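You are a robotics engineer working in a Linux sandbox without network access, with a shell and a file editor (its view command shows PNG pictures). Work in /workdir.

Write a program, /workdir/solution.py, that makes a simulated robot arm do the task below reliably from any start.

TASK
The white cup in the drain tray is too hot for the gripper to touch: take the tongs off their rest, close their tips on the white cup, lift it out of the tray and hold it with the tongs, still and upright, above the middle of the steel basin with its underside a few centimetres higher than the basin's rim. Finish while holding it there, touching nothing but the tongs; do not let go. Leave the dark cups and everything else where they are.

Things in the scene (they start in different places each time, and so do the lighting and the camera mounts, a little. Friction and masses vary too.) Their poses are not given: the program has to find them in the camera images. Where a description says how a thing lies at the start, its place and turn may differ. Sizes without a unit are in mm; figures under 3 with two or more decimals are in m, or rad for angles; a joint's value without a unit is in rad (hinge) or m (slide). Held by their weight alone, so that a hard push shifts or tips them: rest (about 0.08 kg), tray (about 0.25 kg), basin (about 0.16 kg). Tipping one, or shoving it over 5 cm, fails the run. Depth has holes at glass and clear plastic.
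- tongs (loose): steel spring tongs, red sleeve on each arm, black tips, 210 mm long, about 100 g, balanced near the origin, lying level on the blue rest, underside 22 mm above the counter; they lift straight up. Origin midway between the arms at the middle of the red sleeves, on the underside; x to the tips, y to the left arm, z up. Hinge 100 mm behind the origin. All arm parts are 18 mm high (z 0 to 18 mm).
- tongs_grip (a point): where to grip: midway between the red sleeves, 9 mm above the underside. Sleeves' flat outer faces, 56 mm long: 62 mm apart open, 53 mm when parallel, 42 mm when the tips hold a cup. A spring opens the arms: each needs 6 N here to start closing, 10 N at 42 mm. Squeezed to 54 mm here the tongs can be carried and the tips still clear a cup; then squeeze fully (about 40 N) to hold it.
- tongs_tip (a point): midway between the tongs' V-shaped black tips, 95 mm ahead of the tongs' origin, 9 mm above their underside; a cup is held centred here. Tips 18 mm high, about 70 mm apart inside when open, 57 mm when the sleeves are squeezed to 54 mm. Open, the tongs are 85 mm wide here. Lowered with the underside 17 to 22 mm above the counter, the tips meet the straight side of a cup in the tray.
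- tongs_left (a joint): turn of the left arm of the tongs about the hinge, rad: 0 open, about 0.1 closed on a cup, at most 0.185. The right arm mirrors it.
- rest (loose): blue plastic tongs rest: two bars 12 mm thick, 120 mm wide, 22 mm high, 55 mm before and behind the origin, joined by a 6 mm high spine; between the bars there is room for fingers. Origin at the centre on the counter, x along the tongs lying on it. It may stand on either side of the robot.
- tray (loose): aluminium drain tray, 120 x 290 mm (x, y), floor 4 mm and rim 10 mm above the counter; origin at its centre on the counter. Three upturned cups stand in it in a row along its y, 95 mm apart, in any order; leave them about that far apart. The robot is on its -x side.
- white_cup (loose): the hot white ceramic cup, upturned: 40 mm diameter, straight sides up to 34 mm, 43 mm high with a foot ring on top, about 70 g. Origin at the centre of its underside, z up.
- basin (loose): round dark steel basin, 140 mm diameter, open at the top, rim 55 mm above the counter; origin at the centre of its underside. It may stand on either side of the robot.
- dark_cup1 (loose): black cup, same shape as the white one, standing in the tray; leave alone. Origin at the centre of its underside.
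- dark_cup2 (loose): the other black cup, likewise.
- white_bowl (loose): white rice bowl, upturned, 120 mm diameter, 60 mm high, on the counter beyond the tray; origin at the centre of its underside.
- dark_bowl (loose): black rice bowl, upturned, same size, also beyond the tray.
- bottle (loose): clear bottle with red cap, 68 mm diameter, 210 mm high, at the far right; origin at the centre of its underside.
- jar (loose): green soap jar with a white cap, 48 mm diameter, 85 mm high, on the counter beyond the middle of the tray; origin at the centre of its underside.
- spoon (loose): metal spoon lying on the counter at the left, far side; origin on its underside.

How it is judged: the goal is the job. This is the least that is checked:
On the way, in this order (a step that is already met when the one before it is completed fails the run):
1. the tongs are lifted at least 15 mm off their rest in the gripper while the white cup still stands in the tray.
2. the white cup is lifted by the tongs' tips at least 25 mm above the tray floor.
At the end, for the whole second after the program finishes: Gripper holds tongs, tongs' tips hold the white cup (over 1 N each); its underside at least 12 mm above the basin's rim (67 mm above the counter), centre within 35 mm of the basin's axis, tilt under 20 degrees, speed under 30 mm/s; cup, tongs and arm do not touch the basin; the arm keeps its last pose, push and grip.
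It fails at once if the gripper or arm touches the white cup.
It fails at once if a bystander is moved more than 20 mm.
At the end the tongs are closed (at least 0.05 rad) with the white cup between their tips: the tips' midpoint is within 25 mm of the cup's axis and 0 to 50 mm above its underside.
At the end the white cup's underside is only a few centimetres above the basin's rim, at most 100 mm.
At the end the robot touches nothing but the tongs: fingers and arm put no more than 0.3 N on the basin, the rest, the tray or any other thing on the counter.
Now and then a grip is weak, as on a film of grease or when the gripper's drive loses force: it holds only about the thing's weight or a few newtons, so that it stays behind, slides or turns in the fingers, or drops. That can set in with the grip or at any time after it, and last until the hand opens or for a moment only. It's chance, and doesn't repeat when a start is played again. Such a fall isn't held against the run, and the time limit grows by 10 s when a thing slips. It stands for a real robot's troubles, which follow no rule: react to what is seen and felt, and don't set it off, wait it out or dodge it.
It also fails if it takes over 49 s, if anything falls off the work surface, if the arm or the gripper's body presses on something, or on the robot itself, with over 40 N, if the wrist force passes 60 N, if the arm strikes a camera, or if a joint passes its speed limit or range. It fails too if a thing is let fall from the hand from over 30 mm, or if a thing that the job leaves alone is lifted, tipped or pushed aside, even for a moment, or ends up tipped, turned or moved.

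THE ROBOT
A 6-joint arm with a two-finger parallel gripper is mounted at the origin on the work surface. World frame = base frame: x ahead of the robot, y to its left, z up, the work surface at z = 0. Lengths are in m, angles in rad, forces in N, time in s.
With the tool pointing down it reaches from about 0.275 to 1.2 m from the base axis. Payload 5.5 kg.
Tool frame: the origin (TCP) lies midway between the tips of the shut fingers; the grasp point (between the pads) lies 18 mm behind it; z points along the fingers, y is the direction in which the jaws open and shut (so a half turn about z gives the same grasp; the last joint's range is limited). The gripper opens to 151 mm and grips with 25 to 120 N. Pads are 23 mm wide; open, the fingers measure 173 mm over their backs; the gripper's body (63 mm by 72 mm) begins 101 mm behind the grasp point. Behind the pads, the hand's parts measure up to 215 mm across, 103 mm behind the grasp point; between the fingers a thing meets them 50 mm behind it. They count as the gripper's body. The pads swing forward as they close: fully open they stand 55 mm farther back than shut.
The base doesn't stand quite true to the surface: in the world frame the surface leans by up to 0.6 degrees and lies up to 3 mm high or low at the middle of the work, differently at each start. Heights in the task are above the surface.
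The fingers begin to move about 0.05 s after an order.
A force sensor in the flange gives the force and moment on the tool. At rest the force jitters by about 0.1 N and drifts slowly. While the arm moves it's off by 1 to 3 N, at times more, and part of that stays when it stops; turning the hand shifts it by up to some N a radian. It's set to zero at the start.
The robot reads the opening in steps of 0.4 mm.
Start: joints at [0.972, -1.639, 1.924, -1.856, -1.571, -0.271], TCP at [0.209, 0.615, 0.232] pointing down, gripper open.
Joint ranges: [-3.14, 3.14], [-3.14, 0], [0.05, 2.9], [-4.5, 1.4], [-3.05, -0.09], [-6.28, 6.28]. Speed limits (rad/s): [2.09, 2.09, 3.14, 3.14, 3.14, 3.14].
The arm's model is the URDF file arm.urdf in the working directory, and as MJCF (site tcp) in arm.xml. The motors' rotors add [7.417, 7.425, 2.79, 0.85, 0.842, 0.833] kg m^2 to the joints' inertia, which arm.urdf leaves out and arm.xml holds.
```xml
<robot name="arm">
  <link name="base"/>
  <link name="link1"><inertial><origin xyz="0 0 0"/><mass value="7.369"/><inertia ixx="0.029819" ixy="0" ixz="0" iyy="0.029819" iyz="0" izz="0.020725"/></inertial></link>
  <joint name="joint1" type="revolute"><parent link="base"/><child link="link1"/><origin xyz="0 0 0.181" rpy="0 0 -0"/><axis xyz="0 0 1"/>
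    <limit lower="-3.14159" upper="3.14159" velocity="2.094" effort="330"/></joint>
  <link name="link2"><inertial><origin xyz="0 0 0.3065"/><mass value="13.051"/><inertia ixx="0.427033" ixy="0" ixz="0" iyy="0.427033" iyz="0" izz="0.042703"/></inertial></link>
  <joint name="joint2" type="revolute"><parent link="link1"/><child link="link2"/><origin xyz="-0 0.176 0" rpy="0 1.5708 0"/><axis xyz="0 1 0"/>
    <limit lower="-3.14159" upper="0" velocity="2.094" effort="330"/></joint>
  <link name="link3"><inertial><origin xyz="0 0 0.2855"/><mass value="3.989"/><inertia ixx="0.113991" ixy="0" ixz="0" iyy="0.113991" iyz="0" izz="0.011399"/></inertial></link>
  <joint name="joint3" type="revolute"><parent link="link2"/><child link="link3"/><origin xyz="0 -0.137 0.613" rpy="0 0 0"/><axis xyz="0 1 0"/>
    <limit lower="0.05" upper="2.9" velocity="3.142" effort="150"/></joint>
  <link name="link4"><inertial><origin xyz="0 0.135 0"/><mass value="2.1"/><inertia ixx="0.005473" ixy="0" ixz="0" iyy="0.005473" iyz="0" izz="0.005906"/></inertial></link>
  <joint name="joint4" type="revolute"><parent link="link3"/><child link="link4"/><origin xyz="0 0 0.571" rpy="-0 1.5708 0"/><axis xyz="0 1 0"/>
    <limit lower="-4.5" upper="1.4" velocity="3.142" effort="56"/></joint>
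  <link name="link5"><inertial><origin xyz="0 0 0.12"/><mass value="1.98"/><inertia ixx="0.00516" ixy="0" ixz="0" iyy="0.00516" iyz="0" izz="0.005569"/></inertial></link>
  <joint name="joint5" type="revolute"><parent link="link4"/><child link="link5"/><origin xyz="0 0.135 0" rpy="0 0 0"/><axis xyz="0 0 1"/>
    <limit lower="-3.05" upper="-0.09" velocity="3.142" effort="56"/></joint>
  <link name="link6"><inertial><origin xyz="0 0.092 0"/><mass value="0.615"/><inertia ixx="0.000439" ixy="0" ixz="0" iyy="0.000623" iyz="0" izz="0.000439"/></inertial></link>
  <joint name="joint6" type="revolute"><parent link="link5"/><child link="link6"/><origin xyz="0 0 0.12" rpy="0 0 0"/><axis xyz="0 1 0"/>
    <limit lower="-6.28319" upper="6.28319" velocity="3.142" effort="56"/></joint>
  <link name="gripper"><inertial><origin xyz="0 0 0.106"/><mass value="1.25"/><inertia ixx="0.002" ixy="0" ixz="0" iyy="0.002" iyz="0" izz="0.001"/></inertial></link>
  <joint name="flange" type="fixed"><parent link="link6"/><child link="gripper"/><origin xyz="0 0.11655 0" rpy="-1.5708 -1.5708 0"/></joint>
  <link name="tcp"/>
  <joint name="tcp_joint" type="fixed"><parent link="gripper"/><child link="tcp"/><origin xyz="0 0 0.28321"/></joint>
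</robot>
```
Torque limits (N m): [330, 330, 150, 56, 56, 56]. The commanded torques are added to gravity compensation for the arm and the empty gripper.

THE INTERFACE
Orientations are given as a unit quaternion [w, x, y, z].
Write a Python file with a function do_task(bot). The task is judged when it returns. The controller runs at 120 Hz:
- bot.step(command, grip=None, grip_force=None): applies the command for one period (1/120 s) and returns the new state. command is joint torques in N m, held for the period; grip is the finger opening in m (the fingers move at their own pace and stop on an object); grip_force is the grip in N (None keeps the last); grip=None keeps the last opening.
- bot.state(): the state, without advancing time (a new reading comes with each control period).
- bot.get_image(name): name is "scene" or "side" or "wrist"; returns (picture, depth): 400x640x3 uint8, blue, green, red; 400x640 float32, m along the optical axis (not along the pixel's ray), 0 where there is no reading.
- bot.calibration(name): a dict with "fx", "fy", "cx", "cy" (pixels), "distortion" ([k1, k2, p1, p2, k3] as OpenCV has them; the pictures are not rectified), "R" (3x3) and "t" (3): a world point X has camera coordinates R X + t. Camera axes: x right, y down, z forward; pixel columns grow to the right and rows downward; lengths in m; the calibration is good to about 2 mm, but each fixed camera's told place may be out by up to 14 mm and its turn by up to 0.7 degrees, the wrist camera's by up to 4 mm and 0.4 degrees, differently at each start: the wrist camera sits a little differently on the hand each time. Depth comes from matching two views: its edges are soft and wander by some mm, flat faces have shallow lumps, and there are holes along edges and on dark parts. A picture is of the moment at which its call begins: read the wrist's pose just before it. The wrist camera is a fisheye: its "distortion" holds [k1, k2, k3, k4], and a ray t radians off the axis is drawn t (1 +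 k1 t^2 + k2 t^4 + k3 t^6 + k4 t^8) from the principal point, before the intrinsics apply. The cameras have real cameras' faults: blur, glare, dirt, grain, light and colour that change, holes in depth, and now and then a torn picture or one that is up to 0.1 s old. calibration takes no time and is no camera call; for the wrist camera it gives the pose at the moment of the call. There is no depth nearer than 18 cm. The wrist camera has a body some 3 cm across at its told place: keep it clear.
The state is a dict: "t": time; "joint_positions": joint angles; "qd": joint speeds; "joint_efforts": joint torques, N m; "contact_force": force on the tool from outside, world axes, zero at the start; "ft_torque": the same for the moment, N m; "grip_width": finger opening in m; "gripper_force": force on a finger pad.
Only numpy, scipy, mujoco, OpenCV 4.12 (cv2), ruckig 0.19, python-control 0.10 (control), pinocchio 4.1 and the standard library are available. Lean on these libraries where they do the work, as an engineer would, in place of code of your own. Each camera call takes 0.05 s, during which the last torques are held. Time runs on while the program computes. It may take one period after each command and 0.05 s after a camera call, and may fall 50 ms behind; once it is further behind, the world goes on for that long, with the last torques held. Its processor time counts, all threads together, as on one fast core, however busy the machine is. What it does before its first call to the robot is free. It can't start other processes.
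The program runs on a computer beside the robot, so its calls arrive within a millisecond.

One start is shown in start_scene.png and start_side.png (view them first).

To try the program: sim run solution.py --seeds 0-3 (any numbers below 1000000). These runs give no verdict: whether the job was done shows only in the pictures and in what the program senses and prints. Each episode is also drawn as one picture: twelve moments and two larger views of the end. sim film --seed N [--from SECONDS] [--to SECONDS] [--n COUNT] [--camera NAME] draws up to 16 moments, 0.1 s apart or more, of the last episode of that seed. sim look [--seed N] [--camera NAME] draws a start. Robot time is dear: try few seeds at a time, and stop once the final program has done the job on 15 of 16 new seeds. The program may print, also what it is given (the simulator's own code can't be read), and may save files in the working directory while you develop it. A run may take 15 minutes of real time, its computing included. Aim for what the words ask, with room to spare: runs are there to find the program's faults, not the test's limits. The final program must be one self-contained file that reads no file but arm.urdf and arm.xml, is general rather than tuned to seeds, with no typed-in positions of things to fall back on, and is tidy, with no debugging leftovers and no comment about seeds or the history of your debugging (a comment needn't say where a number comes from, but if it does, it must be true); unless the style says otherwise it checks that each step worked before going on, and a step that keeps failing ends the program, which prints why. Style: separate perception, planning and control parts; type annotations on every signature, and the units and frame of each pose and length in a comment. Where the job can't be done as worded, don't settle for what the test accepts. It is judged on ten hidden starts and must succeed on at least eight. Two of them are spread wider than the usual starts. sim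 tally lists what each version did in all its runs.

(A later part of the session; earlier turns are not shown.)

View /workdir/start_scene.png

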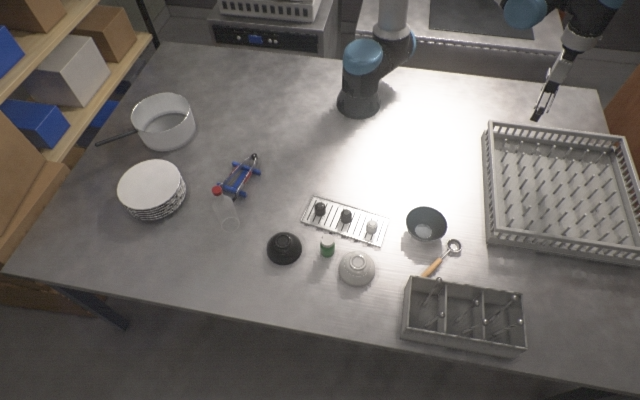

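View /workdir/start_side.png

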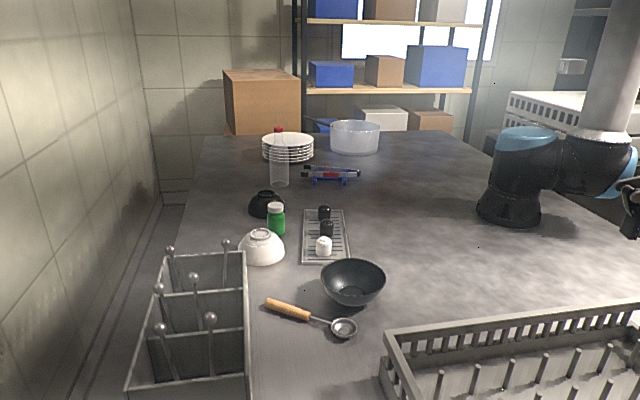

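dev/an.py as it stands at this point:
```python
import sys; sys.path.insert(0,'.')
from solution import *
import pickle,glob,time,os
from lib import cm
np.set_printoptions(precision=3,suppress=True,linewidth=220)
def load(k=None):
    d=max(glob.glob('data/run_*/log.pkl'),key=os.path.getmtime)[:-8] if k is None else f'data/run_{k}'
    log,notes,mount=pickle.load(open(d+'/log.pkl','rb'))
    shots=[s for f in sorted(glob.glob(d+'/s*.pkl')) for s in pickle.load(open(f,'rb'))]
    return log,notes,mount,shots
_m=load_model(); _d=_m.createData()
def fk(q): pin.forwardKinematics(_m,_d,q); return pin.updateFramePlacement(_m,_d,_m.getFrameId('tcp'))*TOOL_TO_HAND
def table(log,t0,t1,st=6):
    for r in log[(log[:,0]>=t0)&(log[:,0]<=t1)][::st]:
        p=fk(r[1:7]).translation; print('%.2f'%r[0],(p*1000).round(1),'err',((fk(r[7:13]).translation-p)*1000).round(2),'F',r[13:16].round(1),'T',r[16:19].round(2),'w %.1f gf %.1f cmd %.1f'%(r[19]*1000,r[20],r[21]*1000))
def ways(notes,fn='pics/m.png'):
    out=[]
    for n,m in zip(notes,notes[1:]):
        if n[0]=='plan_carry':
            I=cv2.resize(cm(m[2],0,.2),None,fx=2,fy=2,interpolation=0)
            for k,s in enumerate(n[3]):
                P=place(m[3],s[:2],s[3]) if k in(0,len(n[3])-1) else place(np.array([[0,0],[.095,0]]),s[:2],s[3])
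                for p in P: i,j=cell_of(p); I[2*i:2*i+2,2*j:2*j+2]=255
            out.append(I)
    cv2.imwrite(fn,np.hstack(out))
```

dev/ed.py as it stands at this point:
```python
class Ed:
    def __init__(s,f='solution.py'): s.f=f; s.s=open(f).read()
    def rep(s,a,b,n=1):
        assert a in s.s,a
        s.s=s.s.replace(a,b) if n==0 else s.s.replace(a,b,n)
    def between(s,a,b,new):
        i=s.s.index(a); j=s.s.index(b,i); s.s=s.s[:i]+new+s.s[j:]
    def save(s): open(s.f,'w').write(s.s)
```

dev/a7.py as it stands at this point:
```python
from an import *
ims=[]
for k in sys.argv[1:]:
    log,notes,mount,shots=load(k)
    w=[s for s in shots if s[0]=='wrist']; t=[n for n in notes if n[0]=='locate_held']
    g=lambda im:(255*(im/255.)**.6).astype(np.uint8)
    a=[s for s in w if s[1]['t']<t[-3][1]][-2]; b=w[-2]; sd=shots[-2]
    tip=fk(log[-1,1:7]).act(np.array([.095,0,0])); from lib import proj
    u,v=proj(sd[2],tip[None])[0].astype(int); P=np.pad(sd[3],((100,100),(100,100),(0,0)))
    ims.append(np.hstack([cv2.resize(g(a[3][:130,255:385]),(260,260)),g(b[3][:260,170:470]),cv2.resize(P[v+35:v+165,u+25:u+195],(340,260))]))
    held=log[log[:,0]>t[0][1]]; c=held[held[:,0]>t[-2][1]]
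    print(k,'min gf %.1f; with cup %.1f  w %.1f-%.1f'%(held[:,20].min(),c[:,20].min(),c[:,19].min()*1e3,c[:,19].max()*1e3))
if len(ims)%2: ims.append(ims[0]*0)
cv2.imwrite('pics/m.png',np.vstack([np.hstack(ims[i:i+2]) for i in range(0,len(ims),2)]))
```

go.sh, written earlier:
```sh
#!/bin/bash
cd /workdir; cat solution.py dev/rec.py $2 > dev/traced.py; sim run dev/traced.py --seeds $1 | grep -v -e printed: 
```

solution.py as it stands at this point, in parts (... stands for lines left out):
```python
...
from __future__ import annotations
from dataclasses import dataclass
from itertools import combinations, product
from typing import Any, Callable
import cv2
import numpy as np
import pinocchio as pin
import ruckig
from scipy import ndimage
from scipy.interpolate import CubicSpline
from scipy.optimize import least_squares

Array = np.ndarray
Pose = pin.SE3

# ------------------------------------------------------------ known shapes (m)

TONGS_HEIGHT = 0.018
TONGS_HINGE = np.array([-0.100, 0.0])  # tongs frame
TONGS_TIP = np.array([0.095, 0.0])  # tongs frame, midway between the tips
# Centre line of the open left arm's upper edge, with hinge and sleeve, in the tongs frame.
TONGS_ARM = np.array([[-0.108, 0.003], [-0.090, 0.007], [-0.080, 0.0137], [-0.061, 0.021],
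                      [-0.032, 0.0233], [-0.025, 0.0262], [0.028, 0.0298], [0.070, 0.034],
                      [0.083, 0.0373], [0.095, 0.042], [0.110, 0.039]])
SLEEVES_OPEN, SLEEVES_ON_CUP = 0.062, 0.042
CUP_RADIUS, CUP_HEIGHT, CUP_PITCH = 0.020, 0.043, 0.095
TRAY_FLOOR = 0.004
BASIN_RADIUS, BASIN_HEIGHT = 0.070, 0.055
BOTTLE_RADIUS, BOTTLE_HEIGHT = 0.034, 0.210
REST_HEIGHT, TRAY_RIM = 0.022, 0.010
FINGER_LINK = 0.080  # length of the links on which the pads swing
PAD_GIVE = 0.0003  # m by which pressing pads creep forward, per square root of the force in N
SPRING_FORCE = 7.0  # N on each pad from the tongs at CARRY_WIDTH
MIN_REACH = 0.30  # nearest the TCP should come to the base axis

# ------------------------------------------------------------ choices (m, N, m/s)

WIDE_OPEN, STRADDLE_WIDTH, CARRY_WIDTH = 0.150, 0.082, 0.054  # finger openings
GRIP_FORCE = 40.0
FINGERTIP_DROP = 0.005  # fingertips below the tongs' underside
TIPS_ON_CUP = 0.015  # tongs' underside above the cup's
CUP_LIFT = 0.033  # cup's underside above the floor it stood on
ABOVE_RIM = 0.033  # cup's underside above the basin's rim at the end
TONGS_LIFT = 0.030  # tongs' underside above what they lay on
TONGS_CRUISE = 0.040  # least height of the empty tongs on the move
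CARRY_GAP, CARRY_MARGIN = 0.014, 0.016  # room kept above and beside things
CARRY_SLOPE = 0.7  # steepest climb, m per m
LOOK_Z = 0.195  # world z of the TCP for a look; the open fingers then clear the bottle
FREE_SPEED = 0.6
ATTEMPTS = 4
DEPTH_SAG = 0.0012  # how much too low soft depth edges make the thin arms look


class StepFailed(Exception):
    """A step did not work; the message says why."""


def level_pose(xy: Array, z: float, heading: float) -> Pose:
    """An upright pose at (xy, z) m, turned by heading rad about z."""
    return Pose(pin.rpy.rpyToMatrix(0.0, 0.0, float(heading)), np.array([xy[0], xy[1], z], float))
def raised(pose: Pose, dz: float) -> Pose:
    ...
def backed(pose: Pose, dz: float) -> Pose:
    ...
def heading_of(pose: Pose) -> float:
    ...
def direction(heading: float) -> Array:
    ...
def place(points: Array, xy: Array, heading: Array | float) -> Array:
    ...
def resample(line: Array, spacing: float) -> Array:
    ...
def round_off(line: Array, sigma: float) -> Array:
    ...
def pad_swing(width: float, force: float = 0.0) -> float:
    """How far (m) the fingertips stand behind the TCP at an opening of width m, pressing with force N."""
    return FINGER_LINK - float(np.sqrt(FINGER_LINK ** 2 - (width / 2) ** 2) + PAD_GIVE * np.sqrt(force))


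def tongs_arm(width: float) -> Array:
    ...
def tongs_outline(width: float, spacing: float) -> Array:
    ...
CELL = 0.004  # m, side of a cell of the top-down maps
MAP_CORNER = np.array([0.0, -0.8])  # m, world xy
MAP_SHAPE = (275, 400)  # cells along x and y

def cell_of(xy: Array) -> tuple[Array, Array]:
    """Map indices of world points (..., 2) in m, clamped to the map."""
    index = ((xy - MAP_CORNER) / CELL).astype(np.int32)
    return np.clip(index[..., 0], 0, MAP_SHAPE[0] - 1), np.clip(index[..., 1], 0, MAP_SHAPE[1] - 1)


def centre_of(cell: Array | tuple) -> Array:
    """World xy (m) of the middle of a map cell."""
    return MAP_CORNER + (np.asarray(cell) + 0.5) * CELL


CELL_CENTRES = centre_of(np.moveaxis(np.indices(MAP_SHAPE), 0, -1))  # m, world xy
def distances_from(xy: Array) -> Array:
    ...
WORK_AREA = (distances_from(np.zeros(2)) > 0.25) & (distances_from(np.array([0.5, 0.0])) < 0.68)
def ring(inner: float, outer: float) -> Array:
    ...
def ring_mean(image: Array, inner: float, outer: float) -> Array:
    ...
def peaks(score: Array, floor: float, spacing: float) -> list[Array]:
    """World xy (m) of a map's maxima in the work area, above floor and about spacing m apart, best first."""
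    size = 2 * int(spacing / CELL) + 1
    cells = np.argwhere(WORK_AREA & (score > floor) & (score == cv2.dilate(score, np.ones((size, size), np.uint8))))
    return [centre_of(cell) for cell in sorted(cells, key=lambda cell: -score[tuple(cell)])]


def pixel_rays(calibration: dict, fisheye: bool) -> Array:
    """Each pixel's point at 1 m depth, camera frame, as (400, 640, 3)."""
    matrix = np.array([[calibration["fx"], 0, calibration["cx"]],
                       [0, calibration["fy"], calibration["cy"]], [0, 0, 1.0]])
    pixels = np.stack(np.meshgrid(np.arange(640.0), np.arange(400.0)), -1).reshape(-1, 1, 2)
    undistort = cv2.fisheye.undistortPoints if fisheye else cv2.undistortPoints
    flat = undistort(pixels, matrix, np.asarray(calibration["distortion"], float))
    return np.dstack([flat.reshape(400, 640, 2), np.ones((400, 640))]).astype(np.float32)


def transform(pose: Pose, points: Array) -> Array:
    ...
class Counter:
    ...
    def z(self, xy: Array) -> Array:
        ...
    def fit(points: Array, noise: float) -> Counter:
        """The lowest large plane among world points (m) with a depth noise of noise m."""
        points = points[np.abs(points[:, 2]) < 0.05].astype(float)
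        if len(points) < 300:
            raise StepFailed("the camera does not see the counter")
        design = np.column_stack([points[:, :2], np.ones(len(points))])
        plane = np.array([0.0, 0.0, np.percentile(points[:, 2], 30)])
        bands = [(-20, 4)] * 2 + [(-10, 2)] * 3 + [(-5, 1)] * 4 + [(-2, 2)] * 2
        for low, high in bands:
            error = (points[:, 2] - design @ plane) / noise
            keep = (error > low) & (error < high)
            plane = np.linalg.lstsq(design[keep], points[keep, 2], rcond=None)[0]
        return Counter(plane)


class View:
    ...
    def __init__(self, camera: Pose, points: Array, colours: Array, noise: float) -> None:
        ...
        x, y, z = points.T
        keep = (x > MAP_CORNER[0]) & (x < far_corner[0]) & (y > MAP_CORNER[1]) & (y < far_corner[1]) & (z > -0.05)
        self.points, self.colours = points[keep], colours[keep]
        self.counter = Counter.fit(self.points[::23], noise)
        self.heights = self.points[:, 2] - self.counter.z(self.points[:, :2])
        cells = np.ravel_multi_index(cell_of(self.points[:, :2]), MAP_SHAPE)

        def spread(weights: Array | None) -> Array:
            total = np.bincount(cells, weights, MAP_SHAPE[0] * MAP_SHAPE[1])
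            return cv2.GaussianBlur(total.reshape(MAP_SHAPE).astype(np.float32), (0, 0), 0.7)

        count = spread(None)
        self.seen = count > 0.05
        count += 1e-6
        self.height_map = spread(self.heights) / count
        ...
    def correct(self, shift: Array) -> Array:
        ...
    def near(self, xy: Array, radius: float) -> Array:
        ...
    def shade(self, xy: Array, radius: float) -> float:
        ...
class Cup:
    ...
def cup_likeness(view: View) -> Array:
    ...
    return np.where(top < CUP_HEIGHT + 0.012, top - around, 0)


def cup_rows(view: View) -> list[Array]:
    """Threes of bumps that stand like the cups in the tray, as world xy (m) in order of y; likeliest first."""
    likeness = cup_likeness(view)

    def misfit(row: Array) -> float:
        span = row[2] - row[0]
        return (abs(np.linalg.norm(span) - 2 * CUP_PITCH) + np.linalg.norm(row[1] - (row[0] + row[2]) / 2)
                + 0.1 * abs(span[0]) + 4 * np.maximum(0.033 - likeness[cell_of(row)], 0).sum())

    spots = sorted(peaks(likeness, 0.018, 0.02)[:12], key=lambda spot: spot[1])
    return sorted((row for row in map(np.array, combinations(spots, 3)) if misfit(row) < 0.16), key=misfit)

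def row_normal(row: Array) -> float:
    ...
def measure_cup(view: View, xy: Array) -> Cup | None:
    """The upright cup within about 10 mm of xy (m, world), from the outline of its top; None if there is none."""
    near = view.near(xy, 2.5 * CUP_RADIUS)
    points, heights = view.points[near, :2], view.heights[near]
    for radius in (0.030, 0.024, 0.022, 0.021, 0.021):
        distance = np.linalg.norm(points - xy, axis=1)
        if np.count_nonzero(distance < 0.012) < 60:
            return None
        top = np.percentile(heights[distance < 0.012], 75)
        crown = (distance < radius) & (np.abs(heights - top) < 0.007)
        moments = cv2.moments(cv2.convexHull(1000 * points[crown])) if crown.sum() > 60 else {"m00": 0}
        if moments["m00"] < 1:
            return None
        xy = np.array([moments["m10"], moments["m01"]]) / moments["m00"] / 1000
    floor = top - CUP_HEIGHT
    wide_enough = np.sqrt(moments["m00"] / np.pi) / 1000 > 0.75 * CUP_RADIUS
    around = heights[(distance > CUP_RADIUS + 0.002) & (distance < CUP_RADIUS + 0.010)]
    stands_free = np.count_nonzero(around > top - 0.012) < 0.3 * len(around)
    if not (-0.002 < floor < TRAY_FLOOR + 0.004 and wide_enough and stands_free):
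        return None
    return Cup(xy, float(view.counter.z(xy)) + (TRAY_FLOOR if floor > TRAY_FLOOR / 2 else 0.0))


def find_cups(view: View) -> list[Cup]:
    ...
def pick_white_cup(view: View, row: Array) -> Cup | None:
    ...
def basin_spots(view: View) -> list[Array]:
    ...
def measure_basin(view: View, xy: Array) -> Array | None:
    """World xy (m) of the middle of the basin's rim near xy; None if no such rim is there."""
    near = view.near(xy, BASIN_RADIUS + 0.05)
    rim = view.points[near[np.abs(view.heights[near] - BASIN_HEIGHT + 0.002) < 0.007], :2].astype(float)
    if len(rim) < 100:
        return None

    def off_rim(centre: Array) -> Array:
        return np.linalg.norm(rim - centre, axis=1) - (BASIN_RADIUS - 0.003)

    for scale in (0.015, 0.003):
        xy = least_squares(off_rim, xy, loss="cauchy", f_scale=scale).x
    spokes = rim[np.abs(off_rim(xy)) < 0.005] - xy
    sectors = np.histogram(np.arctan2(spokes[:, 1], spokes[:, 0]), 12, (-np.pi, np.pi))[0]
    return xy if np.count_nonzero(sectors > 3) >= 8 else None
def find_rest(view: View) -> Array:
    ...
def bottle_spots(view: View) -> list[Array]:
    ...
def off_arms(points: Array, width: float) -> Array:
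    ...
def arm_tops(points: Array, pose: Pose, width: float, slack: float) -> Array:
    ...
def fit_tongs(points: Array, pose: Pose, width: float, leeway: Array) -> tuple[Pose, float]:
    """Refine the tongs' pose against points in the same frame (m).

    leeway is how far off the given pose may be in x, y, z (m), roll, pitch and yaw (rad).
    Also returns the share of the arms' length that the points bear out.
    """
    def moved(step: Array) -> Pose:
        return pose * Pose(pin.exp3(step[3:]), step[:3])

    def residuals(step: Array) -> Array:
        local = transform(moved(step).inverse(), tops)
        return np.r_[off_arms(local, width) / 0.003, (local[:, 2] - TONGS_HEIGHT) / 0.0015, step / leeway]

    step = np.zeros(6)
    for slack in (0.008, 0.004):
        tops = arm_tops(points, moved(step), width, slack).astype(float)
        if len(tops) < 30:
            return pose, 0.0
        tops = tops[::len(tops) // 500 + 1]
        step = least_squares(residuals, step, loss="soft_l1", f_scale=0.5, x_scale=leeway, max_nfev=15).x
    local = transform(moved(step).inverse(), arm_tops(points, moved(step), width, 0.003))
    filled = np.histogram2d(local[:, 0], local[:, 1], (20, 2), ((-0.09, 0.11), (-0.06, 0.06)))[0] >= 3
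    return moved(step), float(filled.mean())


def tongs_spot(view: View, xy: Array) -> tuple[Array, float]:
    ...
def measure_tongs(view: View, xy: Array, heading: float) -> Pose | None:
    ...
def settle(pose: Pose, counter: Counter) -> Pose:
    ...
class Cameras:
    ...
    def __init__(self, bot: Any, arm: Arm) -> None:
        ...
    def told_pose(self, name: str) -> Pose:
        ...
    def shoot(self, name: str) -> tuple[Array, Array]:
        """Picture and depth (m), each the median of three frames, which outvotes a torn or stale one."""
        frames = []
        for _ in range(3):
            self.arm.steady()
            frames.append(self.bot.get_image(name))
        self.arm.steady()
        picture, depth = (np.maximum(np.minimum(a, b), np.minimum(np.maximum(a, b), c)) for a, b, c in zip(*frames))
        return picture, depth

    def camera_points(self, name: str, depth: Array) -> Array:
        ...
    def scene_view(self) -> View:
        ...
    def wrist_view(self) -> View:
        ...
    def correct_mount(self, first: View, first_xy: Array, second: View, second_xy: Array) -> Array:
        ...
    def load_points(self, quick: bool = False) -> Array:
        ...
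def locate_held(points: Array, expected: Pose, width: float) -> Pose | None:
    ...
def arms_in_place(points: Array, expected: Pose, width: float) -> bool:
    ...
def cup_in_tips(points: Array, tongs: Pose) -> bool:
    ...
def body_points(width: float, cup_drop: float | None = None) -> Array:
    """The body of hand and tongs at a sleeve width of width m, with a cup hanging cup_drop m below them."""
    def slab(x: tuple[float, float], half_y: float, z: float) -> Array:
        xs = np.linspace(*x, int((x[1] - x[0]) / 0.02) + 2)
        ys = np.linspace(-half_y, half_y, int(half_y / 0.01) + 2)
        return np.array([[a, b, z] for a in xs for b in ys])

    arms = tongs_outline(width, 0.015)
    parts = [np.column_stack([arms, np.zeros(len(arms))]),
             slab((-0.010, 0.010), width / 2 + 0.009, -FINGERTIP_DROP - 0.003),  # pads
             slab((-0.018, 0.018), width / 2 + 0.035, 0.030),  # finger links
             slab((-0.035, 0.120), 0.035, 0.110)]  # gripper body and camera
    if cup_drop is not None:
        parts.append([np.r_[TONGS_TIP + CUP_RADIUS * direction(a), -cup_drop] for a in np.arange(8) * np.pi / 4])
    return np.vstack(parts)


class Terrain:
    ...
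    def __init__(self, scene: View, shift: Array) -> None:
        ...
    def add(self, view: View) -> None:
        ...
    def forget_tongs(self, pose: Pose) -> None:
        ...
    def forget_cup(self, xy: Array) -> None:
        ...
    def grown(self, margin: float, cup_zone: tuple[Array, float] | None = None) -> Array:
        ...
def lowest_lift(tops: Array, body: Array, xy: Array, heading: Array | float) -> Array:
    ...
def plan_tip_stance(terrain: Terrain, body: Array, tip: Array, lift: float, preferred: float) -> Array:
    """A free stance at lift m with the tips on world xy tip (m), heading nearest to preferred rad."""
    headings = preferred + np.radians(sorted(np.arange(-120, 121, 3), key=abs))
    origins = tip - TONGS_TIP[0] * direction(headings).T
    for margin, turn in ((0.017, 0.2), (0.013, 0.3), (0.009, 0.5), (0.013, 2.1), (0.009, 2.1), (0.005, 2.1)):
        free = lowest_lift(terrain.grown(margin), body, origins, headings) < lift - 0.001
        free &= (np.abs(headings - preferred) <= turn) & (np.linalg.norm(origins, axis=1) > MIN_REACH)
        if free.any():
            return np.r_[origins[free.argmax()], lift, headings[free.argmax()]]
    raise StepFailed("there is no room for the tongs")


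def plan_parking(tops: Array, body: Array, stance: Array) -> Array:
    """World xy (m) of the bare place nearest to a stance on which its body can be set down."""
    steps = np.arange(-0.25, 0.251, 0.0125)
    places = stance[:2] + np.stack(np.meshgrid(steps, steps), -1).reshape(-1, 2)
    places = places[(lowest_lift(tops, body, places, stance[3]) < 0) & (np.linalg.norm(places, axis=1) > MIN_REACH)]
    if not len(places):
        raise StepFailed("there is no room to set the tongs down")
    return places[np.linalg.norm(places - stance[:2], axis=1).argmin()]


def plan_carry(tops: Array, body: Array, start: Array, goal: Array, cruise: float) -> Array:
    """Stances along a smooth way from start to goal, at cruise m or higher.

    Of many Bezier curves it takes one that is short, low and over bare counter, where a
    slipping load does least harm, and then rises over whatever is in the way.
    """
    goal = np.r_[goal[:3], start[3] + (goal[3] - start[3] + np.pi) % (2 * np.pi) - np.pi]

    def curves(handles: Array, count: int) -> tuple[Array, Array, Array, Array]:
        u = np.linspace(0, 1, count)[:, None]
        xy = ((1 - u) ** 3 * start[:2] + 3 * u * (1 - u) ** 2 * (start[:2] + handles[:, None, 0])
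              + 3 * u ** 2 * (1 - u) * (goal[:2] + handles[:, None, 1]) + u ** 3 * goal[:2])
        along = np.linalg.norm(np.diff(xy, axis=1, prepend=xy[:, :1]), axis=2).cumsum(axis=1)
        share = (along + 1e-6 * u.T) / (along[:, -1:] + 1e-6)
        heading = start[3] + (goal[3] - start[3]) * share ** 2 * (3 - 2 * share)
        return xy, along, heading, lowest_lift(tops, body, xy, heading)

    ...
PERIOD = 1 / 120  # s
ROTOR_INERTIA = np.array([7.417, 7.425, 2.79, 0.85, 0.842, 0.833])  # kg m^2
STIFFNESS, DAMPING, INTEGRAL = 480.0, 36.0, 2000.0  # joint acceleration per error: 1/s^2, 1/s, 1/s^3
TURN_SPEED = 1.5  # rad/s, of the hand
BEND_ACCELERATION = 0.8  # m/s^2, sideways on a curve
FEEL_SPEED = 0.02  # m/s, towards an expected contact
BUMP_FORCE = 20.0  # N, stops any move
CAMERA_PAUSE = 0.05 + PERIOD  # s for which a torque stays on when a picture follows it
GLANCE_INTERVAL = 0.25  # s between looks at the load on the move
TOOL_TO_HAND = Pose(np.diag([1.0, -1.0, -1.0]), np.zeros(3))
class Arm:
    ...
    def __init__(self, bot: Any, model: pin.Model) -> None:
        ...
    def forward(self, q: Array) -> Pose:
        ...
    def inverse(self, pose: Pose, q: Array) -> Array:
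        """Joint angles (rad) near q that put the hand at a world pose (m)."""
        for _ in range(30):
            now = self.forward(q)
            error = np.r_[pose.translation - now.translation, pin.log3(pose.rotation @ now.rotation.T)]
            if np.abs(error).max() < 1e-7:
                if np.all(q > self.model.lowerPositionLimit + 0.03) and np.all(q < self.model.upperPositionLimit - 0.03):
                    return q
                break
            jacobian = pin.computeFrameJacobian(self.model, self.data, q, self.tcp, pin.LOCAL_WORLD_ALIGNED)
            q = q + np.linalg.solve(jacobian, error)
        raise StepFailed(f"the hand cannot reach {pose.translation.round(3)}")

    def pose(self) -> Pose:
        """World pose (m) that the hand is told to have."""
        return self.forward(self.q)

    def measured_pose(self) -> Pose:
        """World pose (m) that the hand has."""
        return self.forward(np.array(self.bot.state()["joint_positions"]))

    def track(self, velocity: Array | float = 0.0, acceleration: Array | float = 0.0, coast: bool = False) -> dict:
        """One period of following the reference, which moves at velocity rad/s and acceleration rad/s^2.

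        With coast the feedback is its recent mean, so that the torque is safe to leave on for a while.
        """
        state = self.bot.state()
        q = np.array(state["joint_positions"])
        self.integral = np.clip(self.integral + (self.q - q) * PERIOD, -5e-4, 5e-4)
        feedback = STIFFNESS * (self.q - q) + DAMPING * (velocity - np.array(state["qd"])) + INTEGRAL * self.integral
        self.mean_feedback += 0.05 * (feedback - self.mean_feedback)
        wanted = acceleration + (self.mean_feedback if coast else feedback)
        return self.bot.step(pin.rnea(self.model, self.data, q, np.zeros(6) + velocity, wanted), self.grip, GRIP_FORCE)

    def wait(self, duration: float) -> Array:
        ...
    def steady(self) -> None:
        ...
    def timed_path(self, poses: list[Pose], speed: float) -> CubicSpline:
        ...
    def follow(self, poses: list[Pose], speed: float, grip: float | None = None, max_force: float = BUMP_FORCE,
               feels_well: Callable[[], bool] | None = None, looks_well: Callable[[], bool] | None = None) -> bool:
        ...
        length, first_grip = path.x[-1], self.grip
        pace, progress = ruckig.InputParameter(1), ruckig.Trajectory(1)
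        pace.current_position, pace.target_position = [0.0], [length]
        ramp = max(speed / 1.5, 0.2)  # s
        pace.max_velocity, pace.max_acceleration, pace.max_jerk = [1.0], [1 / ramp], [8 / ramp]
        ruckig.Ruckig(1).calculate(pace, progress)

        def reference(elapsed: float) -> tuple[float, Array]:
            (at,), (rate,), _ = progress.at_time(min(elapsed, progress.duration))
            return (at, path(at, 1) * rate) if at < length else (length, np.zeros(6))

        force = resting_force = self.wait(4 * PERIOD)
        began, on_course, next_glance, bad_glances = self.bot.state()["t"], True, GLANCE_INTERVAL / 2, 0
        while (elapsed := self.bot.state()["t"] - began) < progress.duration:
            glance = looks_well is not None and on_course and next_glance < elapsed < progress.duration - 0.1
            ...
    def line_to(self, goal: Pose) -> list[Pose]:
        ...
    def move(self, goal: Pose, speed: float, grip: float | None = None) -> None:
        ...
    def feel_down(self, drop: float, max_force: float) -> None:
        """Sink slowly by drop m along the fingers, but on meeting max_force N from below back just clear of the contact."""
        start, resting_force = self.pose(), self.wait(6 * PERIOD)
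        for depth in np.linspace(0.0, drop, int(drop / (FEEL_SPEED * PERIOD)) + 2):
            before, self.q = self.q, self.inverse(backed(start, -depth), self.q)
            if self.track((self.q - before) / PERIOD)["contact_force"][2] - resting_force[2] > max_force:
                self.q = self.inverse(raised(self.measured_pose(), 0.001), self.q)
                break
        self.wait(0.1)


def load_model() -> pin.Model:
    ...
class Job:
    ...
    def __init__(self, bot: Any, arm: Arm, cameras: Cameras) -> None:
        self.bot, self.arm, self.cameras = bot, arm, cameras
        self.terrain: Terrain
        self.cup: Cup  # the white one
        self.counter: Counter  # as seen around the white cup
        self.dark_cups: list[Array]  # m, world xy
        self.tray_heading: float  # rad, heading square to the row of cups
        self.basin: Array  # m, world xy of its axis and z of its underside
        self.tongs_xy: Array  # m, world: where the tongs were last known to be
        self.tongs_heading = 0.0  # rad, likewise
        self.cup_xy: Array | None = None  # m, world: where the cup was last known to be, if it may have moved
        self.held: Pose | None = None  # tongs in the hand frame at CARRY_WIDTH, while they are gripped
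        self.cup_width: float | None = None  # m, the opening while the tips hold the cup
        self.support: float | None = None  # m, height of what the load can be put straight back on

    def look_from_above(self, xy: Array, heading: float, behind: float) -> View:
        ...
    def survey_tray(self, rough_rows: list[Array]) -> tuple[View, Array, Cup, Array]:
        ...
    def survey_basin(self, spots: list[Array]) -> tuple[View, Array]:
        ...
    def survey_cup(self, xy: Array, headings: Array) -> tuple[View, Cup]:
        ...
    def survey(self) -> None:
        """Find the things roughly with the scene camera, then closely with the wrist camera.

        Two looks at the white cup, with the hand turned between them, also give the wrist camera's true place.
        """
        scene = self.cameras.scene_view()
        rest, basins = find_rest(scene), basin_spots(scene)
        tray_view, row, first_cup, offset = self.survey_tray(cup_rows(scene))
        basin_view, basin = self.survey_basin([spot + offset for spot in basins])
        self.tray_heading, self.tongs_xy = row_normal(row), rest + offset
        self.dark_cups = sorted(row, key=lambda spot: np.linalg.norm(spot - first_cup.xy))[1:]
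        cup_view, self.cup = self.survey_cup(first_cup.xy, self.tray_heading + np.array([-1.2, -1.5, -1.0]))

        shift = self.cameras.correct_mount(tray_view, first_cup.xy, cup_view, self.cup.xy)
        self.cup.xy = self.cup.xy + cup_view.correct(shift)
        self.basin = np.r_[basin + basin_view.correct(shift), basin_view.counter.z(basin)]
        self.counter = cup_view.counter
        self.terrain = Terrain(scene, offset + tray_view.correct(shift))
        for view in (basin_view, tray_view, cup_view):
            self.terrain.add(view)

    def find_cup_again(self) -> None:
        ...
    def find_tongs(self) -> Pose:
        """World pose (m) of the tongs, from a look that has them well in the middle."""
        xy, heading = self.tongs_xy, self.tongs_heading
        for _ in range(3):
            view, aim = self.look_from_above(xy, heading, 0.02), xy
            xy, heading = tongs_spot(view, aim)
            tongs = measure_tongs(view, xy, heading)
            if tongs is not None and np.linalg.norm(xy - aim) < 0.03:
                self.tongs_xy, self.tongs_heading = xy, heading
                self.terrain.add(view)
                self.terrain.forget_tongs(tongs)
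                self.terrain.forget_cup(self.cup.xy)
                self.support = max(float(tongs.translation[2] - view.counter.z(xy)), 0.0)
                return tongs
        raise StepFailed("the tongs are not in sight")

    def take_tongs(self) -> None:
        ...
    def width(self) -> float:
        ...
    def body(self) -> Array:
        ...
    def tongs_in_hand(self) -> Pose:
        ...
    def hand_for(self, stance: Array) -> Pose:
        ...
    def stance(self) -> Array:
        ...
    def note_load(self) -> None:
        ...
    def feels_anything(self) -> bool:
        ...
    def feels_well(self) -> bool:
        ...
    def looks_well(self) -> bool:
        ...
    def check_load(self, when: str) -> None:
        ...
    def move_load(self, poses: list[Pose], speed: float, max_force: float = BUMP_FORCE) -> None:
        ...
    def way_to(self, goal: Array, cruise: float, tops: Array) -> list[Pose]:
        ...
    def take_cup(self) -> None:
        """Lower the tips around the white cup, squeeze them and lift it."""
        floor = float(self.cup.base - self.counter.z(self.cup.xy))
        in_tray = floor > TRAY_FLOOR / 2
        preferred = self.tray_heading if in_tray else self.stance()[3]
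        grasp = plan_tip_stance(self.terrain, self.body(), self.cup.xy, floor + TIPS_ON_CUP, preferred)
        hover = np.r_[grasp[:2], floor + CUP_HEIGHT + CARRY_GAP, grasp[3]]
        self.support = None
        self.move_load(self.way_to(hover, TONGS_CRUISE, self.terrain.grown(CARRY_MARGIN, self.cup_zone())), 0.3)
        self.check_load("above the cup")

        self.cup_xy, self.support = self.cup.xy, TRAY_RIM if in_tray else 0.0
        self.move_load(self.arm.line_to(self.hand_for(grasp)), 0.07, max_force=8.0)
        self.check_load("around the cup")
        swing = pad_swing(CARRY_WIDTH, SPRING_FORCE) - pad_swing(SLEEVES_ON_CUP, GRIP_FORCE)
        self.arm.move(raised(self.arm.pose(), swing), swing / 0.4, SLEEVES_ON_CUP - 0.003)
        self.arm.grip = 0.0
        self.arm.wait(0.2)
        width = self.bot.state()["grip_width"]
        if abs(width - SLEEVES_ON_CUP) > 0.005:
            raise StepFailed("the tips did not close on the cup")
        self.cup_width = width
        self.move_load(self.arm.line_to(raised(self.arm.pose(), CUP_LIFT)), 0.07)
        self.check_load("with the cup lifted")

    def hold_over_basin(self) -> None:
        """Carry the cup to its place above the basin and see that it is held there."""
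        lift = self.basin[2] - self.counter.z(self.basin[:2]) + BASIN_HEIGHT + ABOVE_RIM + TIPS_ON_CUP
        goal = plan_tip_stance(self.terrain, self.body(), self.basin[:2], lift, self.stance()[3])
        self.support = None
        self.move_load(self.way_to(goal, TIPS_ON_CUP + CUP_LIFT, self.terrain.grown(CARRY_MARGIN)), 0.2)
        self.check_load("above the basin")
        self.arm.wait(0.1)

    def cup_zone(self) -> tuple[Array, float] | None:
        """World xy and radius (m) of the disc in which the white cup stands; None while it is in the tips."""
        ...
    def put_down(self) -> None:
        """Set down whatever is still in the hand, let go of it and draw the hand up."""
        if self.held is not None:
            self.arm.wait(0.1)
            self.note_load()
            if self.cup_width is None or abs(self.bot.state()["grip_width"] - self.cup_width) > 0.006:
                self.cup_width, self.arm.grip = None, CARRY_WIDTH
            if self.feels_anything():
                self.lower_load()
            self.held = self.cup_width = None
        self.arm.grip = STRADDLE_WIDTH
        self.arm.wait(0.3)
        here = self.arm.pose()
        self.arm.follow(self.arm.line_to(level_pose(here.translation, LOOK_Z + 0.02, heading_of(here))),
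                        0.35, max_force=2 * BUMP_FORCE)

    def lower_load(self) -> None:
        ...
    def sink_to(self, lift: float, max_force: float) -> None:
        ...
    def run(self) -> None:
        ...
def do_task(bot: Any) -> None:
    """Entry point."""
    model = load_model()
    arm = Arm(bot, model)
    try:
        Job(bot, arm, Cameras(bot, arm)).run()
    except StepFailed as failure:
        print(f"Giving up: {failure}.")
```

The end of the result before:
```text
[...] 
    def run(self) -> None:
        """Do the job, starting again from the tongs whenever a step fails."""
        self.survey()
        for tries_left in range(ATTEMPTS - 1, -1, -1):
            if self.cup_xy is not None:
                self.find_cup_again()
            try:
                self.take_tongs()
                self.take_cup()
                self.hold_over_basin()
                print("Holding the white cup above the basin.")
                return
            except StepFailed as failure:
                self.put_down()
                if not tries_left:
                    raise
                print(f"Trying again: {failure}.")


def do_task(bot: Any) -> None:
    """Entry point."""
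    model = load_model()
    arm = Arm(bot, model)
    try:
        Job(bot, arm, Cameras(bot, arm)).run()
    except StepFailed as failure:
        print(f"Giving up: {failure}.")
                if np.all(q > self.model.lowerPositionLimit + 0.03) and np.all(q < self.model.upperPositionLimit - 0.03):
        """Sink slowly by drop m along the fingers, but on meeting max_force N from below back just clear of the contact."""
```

```bash
cd /workdir; cat > dev/t6.py <<'EOF'
from an import *
import solution as S
class B:
    def __init__(s,shots): s.s=shots
class A:
    def steady(s): pass
    def measured_pose(s): return fk(s.q)
sup=[]
_f=S.fit_tongs
def ft(*a): r=_f(*a); sup.append(r[1]); return r
S.fit_tongs=ft
for d in sorted(glob.glob('data/run_*/')):
    log,notes,mount,shots=load(d[9:-1]); w=[s for s in shots if s[0]=='wrist']
    c=Cameras.__new__(Cameras); c.arm=A(); c.rays={'wrist':pixel_rays(w[0][2],True)}; c.mount=mount
    def view(i):
        it=iter(w[3*i:3*i+3]); c.arm.q=w[3*i+2][1]['joint_positions']
        c.bot=type('b',(),{'get_image':staticmethod(lambda n:tuple(next(it)[3:5]))}); return c.wrist_view()
    v=view(0); R=cup_rows(v); row=R[0]; sh=sorted(v.shade(p,.014) for p in row); cups=[measure_cup(v,p) for p in row]
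    P=[cu.xy if cu else p for cu,p in zip(cups,row)]; wh=int(np.argmax([v.shade(p,.014) for p in row]))
    fl=np.percentile(v.heights[v.near(P[wh],.012)],75)-.043
    v=view(1); xy=measure_basin(v,fk(c.arm.q).act(np.array([.04,0,0]))[:2])
    n=v.near(xy,.073); n=n[(abs(v.heights[n]-.053)<.007)]; sp=v.points[n,:2]-xy; sec=np.histogram(np.arctan2(sp[:,1],sp[:,0]),12,(-np.pi,np.pi))[0]
    v=view(3); measure_tongs(v,*tongs_spot(v,fk(c.arm.q).translation[:2]))
    print(d[9:-1],'white',wh,'gaps',(np.linalg.norm(np.diff(P,axis=0),axis=1)*1000).round(),'ratio %.1f floor %.1f'%(sh[2]/sh[1],fl*1e3),[cu is not None for cu in cups],'rim',np.sort(sec)[[0,4]],'support',sup[-1])
EOF
python3 dev/t6.py
```

```text
1289682 white 2 gaps [95. 95.] ratio 2.4 floor 3.9 [True, True, True] rim [211 227] support 1.0
1315588 white 2 gaps [94. 86.] ratio 4.6 floor 3.7 [True, True, True] rim [218 249] support 1.0
1343684 white 1 gaps [ 89. 101.] ratio 2.3 floor 4.2 [True, True, True] rim [221 260] support 1.0
1412510 white 2 gaps [96. 78.] ratio 6.1 floor 3.8 [True, True, True] rim [179 218] support 1.0
1519086 white 2 gaps [95. 70.] ratio 3.4 floor 3.5 [True, True, True] rim [227 251] support 1.0
1525057 white 0 gaps [89. 95.] ratio 2.6 floor 3.6 [True, True, True] rim [178 228] support 1.0
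1541131 white 1 gaps [117.  74.] ratio 2.7 floor 3.9 [True, True, True] rim [259 291] support 1.0
1545597 white 0 gaps [94. 95.] ratio 6.7 floor 3.7 [True, True, True] rim [208 260] support 1.0
1549754 white 1 gaps [117.  72.] ratio 3.3 floor 3.9 [True, True, True] rim [209 273] support 1.0
1594358 white 1 gaps [91. 98.] ratio 4.7 floor 4.2 [True, True, True] rim [205 236] support 1.0
1602475 white 0 gaps [89. 94.] ratio 4.8 floor 3.6 [True, True, True] rim [187 239] support 1.0
1781781 white 0 gaps [95. 95.] ratio 4.1 floor 4.1 [True, True, True] rim [180 238] support 1.0
1835449 white 2 gaps [95. 76.] ratio 4.0 floor 4.0 [True, True, True] rim [155 246] support 1.0
1909407 white 2 gaps [95. 89.] ratio 4.0 floor 4.2 [True, True, True] rim [213 251] support 1.0
1910972 white 2 gaps [95. 67.] ratio 5.1 floor 3.7 [True, True, True] rim [185 220] support 1.0
1999181 white 1 gaps [ 84. 106.] ratio 3.5 floor 4.2 [True, True, True] rim [187 236] support 1.0
2023462 white 0 gaps [87. 95.] ratio 3.8 floor 3.9 [True, True, True] rim [151 184] support 1.0
2057179 white 2 gaps [94. 95.] ratio 3.5 floor 3.9 [True, True, True] rim [114 236] support 1.0
```

```bash
cd /workdir; python3 - <<'EOF'
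import sys; sys.path.insert(0,'dev')
from ed import Ed
e=Ed()
e.between("# ------------------------------------------------------------ known shapes","class StepFailed",'''# ---------------------------------------------------------------- known shapes

TONGS_HEIGHT = 0.018  # m
TONGS_HINGE = np.array([-0.100, 0.0])  # m, tongs frame
TONGS_TIP = np.array([0.095, 0.0])  # m, tongs frame, midway between the tips
# Centre line of the open left arm's upper edge, with hinge and sleeve; m, tongs frame.
TONGS_ARM = np.array([[-0.108, 0.003], [-0.090, 0.007], [-0.080, 0.0137], [-0.061, 0.021],
                      [-0.032, 0.0233], [-0.025, 0.0262], [0.028, 0.0298], [0.070, 0.034],
                      [0.083, 0.0373], [0.095, 0.042], [0.110, 0.039]])
SLEEVES_OPEN, SLEEVES_ON_CUP = 0.062, 0.042  # m, across their outer faces
CUP_RADIUS, CUP_HEIGHT, CUP_PITCH = 0.020, 0.043, 0.095  # m
TRAY_FLOOR, TRAY_RIM, REST_HEIGHT = 0.004, 0.010, 0.022  # m, heights
BASIN_RADIUS, BASIN_HEIGHT = 0.070, 0.055  # m
BOTTLE_RADIUS, BOTTLE_HEIGHT = 0.034, 0.210  # m
SWING_RADIUS = 0.080  # m, of the arc on which the pads close
PAD_GIVE = 0.0003  # m by which pressing pads creep forward, per square root of the force in N
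SPRING_FORCE = 7.0  # N on each pad from the tongs at CARRY_WIDTH
DEPTH_SAG = 0.0012  # m by which soft depth edges make the tongs' thin arms look too low

# --------------------------------------------------------------------- choices

WIDE_OPEN, STRADDLE_WIDTH, CARRY_WIDTH = 0.150, 0.082, 0.054  # m, finger openings
GRIP_FORCE = 40.0  # N
FINGERTIP_DROP = 0.005  # m, fingertips below the tongs' underside
TIPS_ON_CUP = 0.015  # m, tongs' underside above the cup's
CUP_LIFT = 0.033  # m, cup's underside above the floor it stood on
ABOVE_RIM = 0.033  # m, cup's underside above the basin's rim at the end
TONGS_LIFT = 0.030  # m, tongs' underside above what they lay on
TONGS_CRUISE = 0.040  # m, least height of the empty tongs on the move
CARRY_GAP, CARRY_MARGIN = 0.014, 0.016  # m, room kept above and beside things
CARRY_SLOPE = 0.7  # m per m, steepest climb
TIGHT_PITCH = 0.068  # m between two cups' axes, below which the tips come down off centre
MIN_REACH = 0.30  # m, nearest the TCP should come to the base axis
LOOK_Z = 0.195  # m, world z of the TCP for a look; the open fingers then clear the bottle
FREE_SPEED = 0.6  # m/s, of the empty hand
ATTEMPTS = 4


''')
e.rep("FINGER_LINK","SWING_RADIUS",0)
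e.rep("calibration: dict,","calibration: dict[str, Any],")
e.rep('''    def track(self, velocity: Array | float = 0.0, acceleration: Array | float = 0.0, coast: bool = False) -> dict:''','''    def track(self, velocity: Array | float = 0.0, acceleration: Array | float = 0.0,
              coast: bool = False) -> dict[str, Any]:''')
e.rep("cell: Array | tuple)","cell: Array | tuple[int, int])")
e.rep('''                if np.all(q > self.model.lowerPositionLimit + 0.03) and np.all(q < self.model.upperPositionLimit - 0.03):
''','''                if np.all(np.minimum(q - self.model.lowerPositionLimit, self.model.upperPositionLimit - q) > 0.03):
''')
e.rep('"""Sink slowly by drop m along the fingers, but on meeting max_force N from below back just clear of the contact."""','"""Sink slowly by drop m along the fingers; on meeting max_force N, back just clear of the contact."""')
# nested helpers
e.rep("        def spread(weights: Array | None) -> Array:\n",'        def spread(weights: Array | None) -> Array:\n            """Map of the sum of the points\' weights in each cell, slightly blurred."""\n')
e.rep("    def misfit(row: Array) -> float:\n",'    def misfit(row: Array) -> float:\n        """How far (m) a row (m, world xy) is from three even, cup-high bumps across the robot\'s front."""\n')
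e.rep("    def off_rim(centre: Array) -> Array:\n",'    def off_rim(centre: Array) -> Array:\n        """How far (m) each point lies outside a rim about centre (m, world xy)."""\n')
e.rep("    def moved(step: Array) -> Pose:\n",'    def moved(step: Array) -> Pose:\n        """The pose after a shift (m) and a turn (rad) in the tongs frame."""\n')
e.rep("    def residuals(step: Array) -> Array:\n",'    def residuals(step: Array) -> Array:\n        """The points\' misfit and the step\'s size, each over what is to be expected."""\n')
e.rep("    def slab(x: tuple[float, float], half_y: float, z: float) -> Array:\n",'    def slab(x: tuple[float, float], half_y: float, z: float) -> Array:\n        """Points over a level rectangle; m, tongs frame."""\n')
e.rep("tuple[Array, Array, Array, Array]:\n",'tuple[Array, Array, Array, Array]:\n        """Along each curve: world xy (m), distance gone (m), heading (rad) and lowest lift (m)."""\n')
e.rep("        def reference(elapsed: float) -> tuple[float, Array]:\n",'        def reference(elapsed: float) -> tuple[float, Array]:\n            """Place on the path (s at full pace) and joint speeds (rad/s) after elapsed s."""\n')
e.rep("        bands = [(-20, 4)]","        # Bands, in units of the noise, that narrow and at first let the plane sink below flat things.\n        bands = [(-20, 4)]")
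e.rep('''        moments = cv2.moments(cv2.convexHull(1000 * points[crown])) if crown.sum() > 60 else {"m00": 0}
        if moments["m00"] < 1:
            return None
''','''        if np.count_nonzero(crown) < 60:
            return None
        moments = cv2.moments(cv2.convexHull(1000 * points[crown]))  # in mm
''')
e.rep('''    for margin, turn in ((0.017, 0.2), (0.013, 0.3), (0.009, 0.5), (0.013, 2.1), (0.009, 2.1), (0.005, 2.1)):
''','''    # Room to keep (m) and how far to turn for it (rad), from the best choice to the last resort.
    choices = ((0.017, 0.2), (0.013, 0.3), (0.009, 0.5), (0.013, 2.1), (0.009, 2.1), (0.005, 2.1), (0.0, 0.2))
    for margin, turn in choices:
''')
e.rep('''def plan_parking(''','''def plan_sidestep(cup: Array, neighbours: list[Array]) -> Array:
    """Offset from the cup at which the lowered tips share the gap to a close neighbour; all m, world xy."""
    away = min((cup - neighbour for neighbour in neighbours), key=np.linalg.norm)
    pitch = np.linalg.norm(away)
    return away / pitch * np.clip((TIGHT_PITCH - pitch) / 2, 0.0, 0.004)


def plan_parking(''')
e.rep('''        self.dark_cups = sorted(row, key=lambda spot: np.linalg.norm(spot - first_cup.xy))[1:]
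''','''        dark_spots = sorted(row, key=lambda spot: np.linalg.norm(spot - first_cup.xy))[1:]
        dark_spots = [cup.xy if (cup := measure_cup(tray_view, spot)) else spot for spot in dark_spots]
''')
e.rep('''        self.terrain = Terrain(scene, offset + tray_view.correct(shift))
''','''        tray_move = tray_view.correct(shift)
        self.dark_cups = [spot + tray_move for spot in dark_spots]
        self.terrain = Terrain(scene, offset + tray_move)
''')
e.rep('''        grasp = plan_tip_stance(self.terrain, self.body(), self.cup.xy, floor + TIPS_ON_CUP, preferred)
''','''        sidestep = plan_sidestep(self.cup.xy, self.dark_cups)
        grasp = plan_tip_stance(self.terrain, self.body(), self.cup.xy + sidestep, floor + TIPS_ON_CUP, preferred)
''')
e.rep('''        self.arm.move(raised(self.arm.pose(), swing), swing / 0.4, SLEEVES_ON_CUP - 0.003)
''','''        self.arm.move(self.hand_for(grasp + np.r_[-sidestep, swing, 0.0]), 0.008, SLEEVES_ON_CUP - 0.003)
''')
e.rep('''        for _ in range(3):
            view, aim = self.look_from_above(xy, heading, 0.02), xy
''','''        for turn in (0.0, 0.0, 0.8, -0.8):
            view, aim = self.look_from_above(xy, heading + turn, 0.02), xy
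''')
e.rep('''        self.check_load("above the basin")
        self.arm.wait(0.1)
''','''        self.check_load("above the basin")
        self.arm.wait(0.1)
        if not self.feels_well():
            raise StepFailed("the grip gave way above the basin")
''')
e.rep('''            self.held = self.cup_width = None
        self.arm.grip = STRADDLE_WIDTH
''','''            self.held = self.cup_width = None
        self.arm.grip = max(self.arm.grip, STRADDLE_WIDTH)
''')
e.rep("  # m, world: where the tongs were last known to be\n        self.tongs_heading = 0.0  # rad, likewise","  # m, world: where to look for the tongs\n        self.tongs_heading = 0.0  # rad, the hand's heading for that look")
e.rep("# m, world: where the cup was last known to be, if it may have moved","# m, world: where to look for the cup, if it may have moved")
e.rep('"""Entry point."""','"""Entry point: do the job, or print why it cannot be done."""')
e.save()
EOF
awk 'length>120' solution.py; python3 -m pyflakes solution.py 2>&1 | head; python3 - <<'EOF'
import sys; sys.path.insert(0,'/workdir'); import os; os.chdir('/workdir')
from solution import *
import ast
for n in ast.walk(ast.parse(open('solution.py').read())):
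    if isinstance(n,ast.FunctionDef):
        assert n.returns and all(a.annotation or a.arg=='self' for a in n.args.args),n.name
# synthetic tight rows
for gap in (70,65,60,56):
  for mid in (True,False):
    T=Terrain.__new__(Terrain); T.tops=np.zeros(MAP_SHAPE,np.float32); T.bottles=[]
    X,Y=CELL_CENTRES[...,0]-.6,CELL_CENTRES[...,1]; T.tops[(abs(X)<.063)&(abs(Y)<.148)&((abs(X)>.055)|(abs(Y)>.14))]=.0115
    D=[np.array([.6,.095]),np.array([.6,-.095 if mid else 0])]; cup=np.array([.6,.095-gap/1e3 if mid else -gap/1e3])
    for d in D: T.tops[distances_from(d)<.024]=.047
    s=plan_sidestep(cup,D); print(gap,mid,s.round(4),plan_tip_stance(T,body_points(.054),cup+s,.019,0.).round(3))
EOF
F="grep -v -e survey -e drawn -e correct_m"; echo "TIGHT_PITCH=.076" > dev/fault.py; dev/go.sh 17 dev/fault.py | $F; python3 dev/a7.py 1910972
```

View /workdir/pics/m.png

```text
70 True [ 0. -0.] [0.505 0.025 0.019 0.   ]
70 False [ 0. -0.] [ 0.505 -0.065  0.019 -0.052]
65 True [ 0.     -0.0015] [0.505 0.028 0.019 0.   ]
65 False [ 0.     -0.0015] [ 0.505 -0.066  0.019  0.   ]
60 True [ 0.    -0.004] [ 0.507  0.051  0.019 -0.209]
60 False [ 0.    -0.004] [ 0.505 -0.064  0.019  0.   ]
56 True [ 0.    -0.004] [ 0.507  0.055  0.019 -0.209]
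56 False [ 0.    -0.004] [ 0.507 -0.04   0.019 -0.209]
seed 17: ran (23.09 s, 0.12 s of it while the program computed)
  peaks (forces smoothed over 0.04 s; joint_speed as a share of its limit): {'wrist_N': 4.43, 'joint_speed': 0.69}
      [7.9-7.9] measure_tongs ([528.2, -273.0, 25.8], [0.0, -0.1, -8.6])
      [12.6] held exp ([0.0, -0.0, 8.9], [0.0, 0.0, -0.0]) seen ([-0.1, 2.0, 8.4], [0.0, -0.0, 0.2]) w 54.3 F 7.2
      [6.0-12.6] take_tongs 
      [12.6-12.6] plan_tip_stance [0.4421, 0.0885, 0.019, -0.084]
      [12.6] way len 0.52 lift 0.040-0.061
      [15.4] held exp ([0.0, -0.0, 8.9], [0.0, 0.0, -0.0]) seen ([-0.1, 1.9, 8.3], [0.0, -0.1, 0.3]) w 54.3 F 7.2
      [16.7] held exp ([0.0, -0.0, 8.9], [0.0, 0.0, -0.0]) seen ([-0.1, 1.8, 8.4], [0.0, -0.1, 0.3]) w 54.3 F 7.2
      [19.1] held exp ([0.0, -0.0, 5.7], [0.0, 0.0, -0.0]) seen ([-0.1, 2.3, 4.7], [0.0, -1.2, 0.0]) w 40.7 F 41.0
      [12.6-19.1] take_cup 
      [19.1-19.1] plan_tip_stance [0.3919, 0.328, 0.1036, -0.084]
      [19.1] way len 0.35 lift 0.048-0.104
      [21.6] held exp ([0.0, -0.0, 5.7], [0.0, 0.0, -0.0]) seen ([-0.1, 2.4, 4.4], [-0.0, -1.6, 0.1]) w 40.7 F 41.0
      [19.1-21.7] hold_over_basin 
    Holding the white cup above the basin.
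    data/run_1910972.pkl
1 run
1910972 min gf 7.2; with cup 41.0  w 40.7-40.7
```

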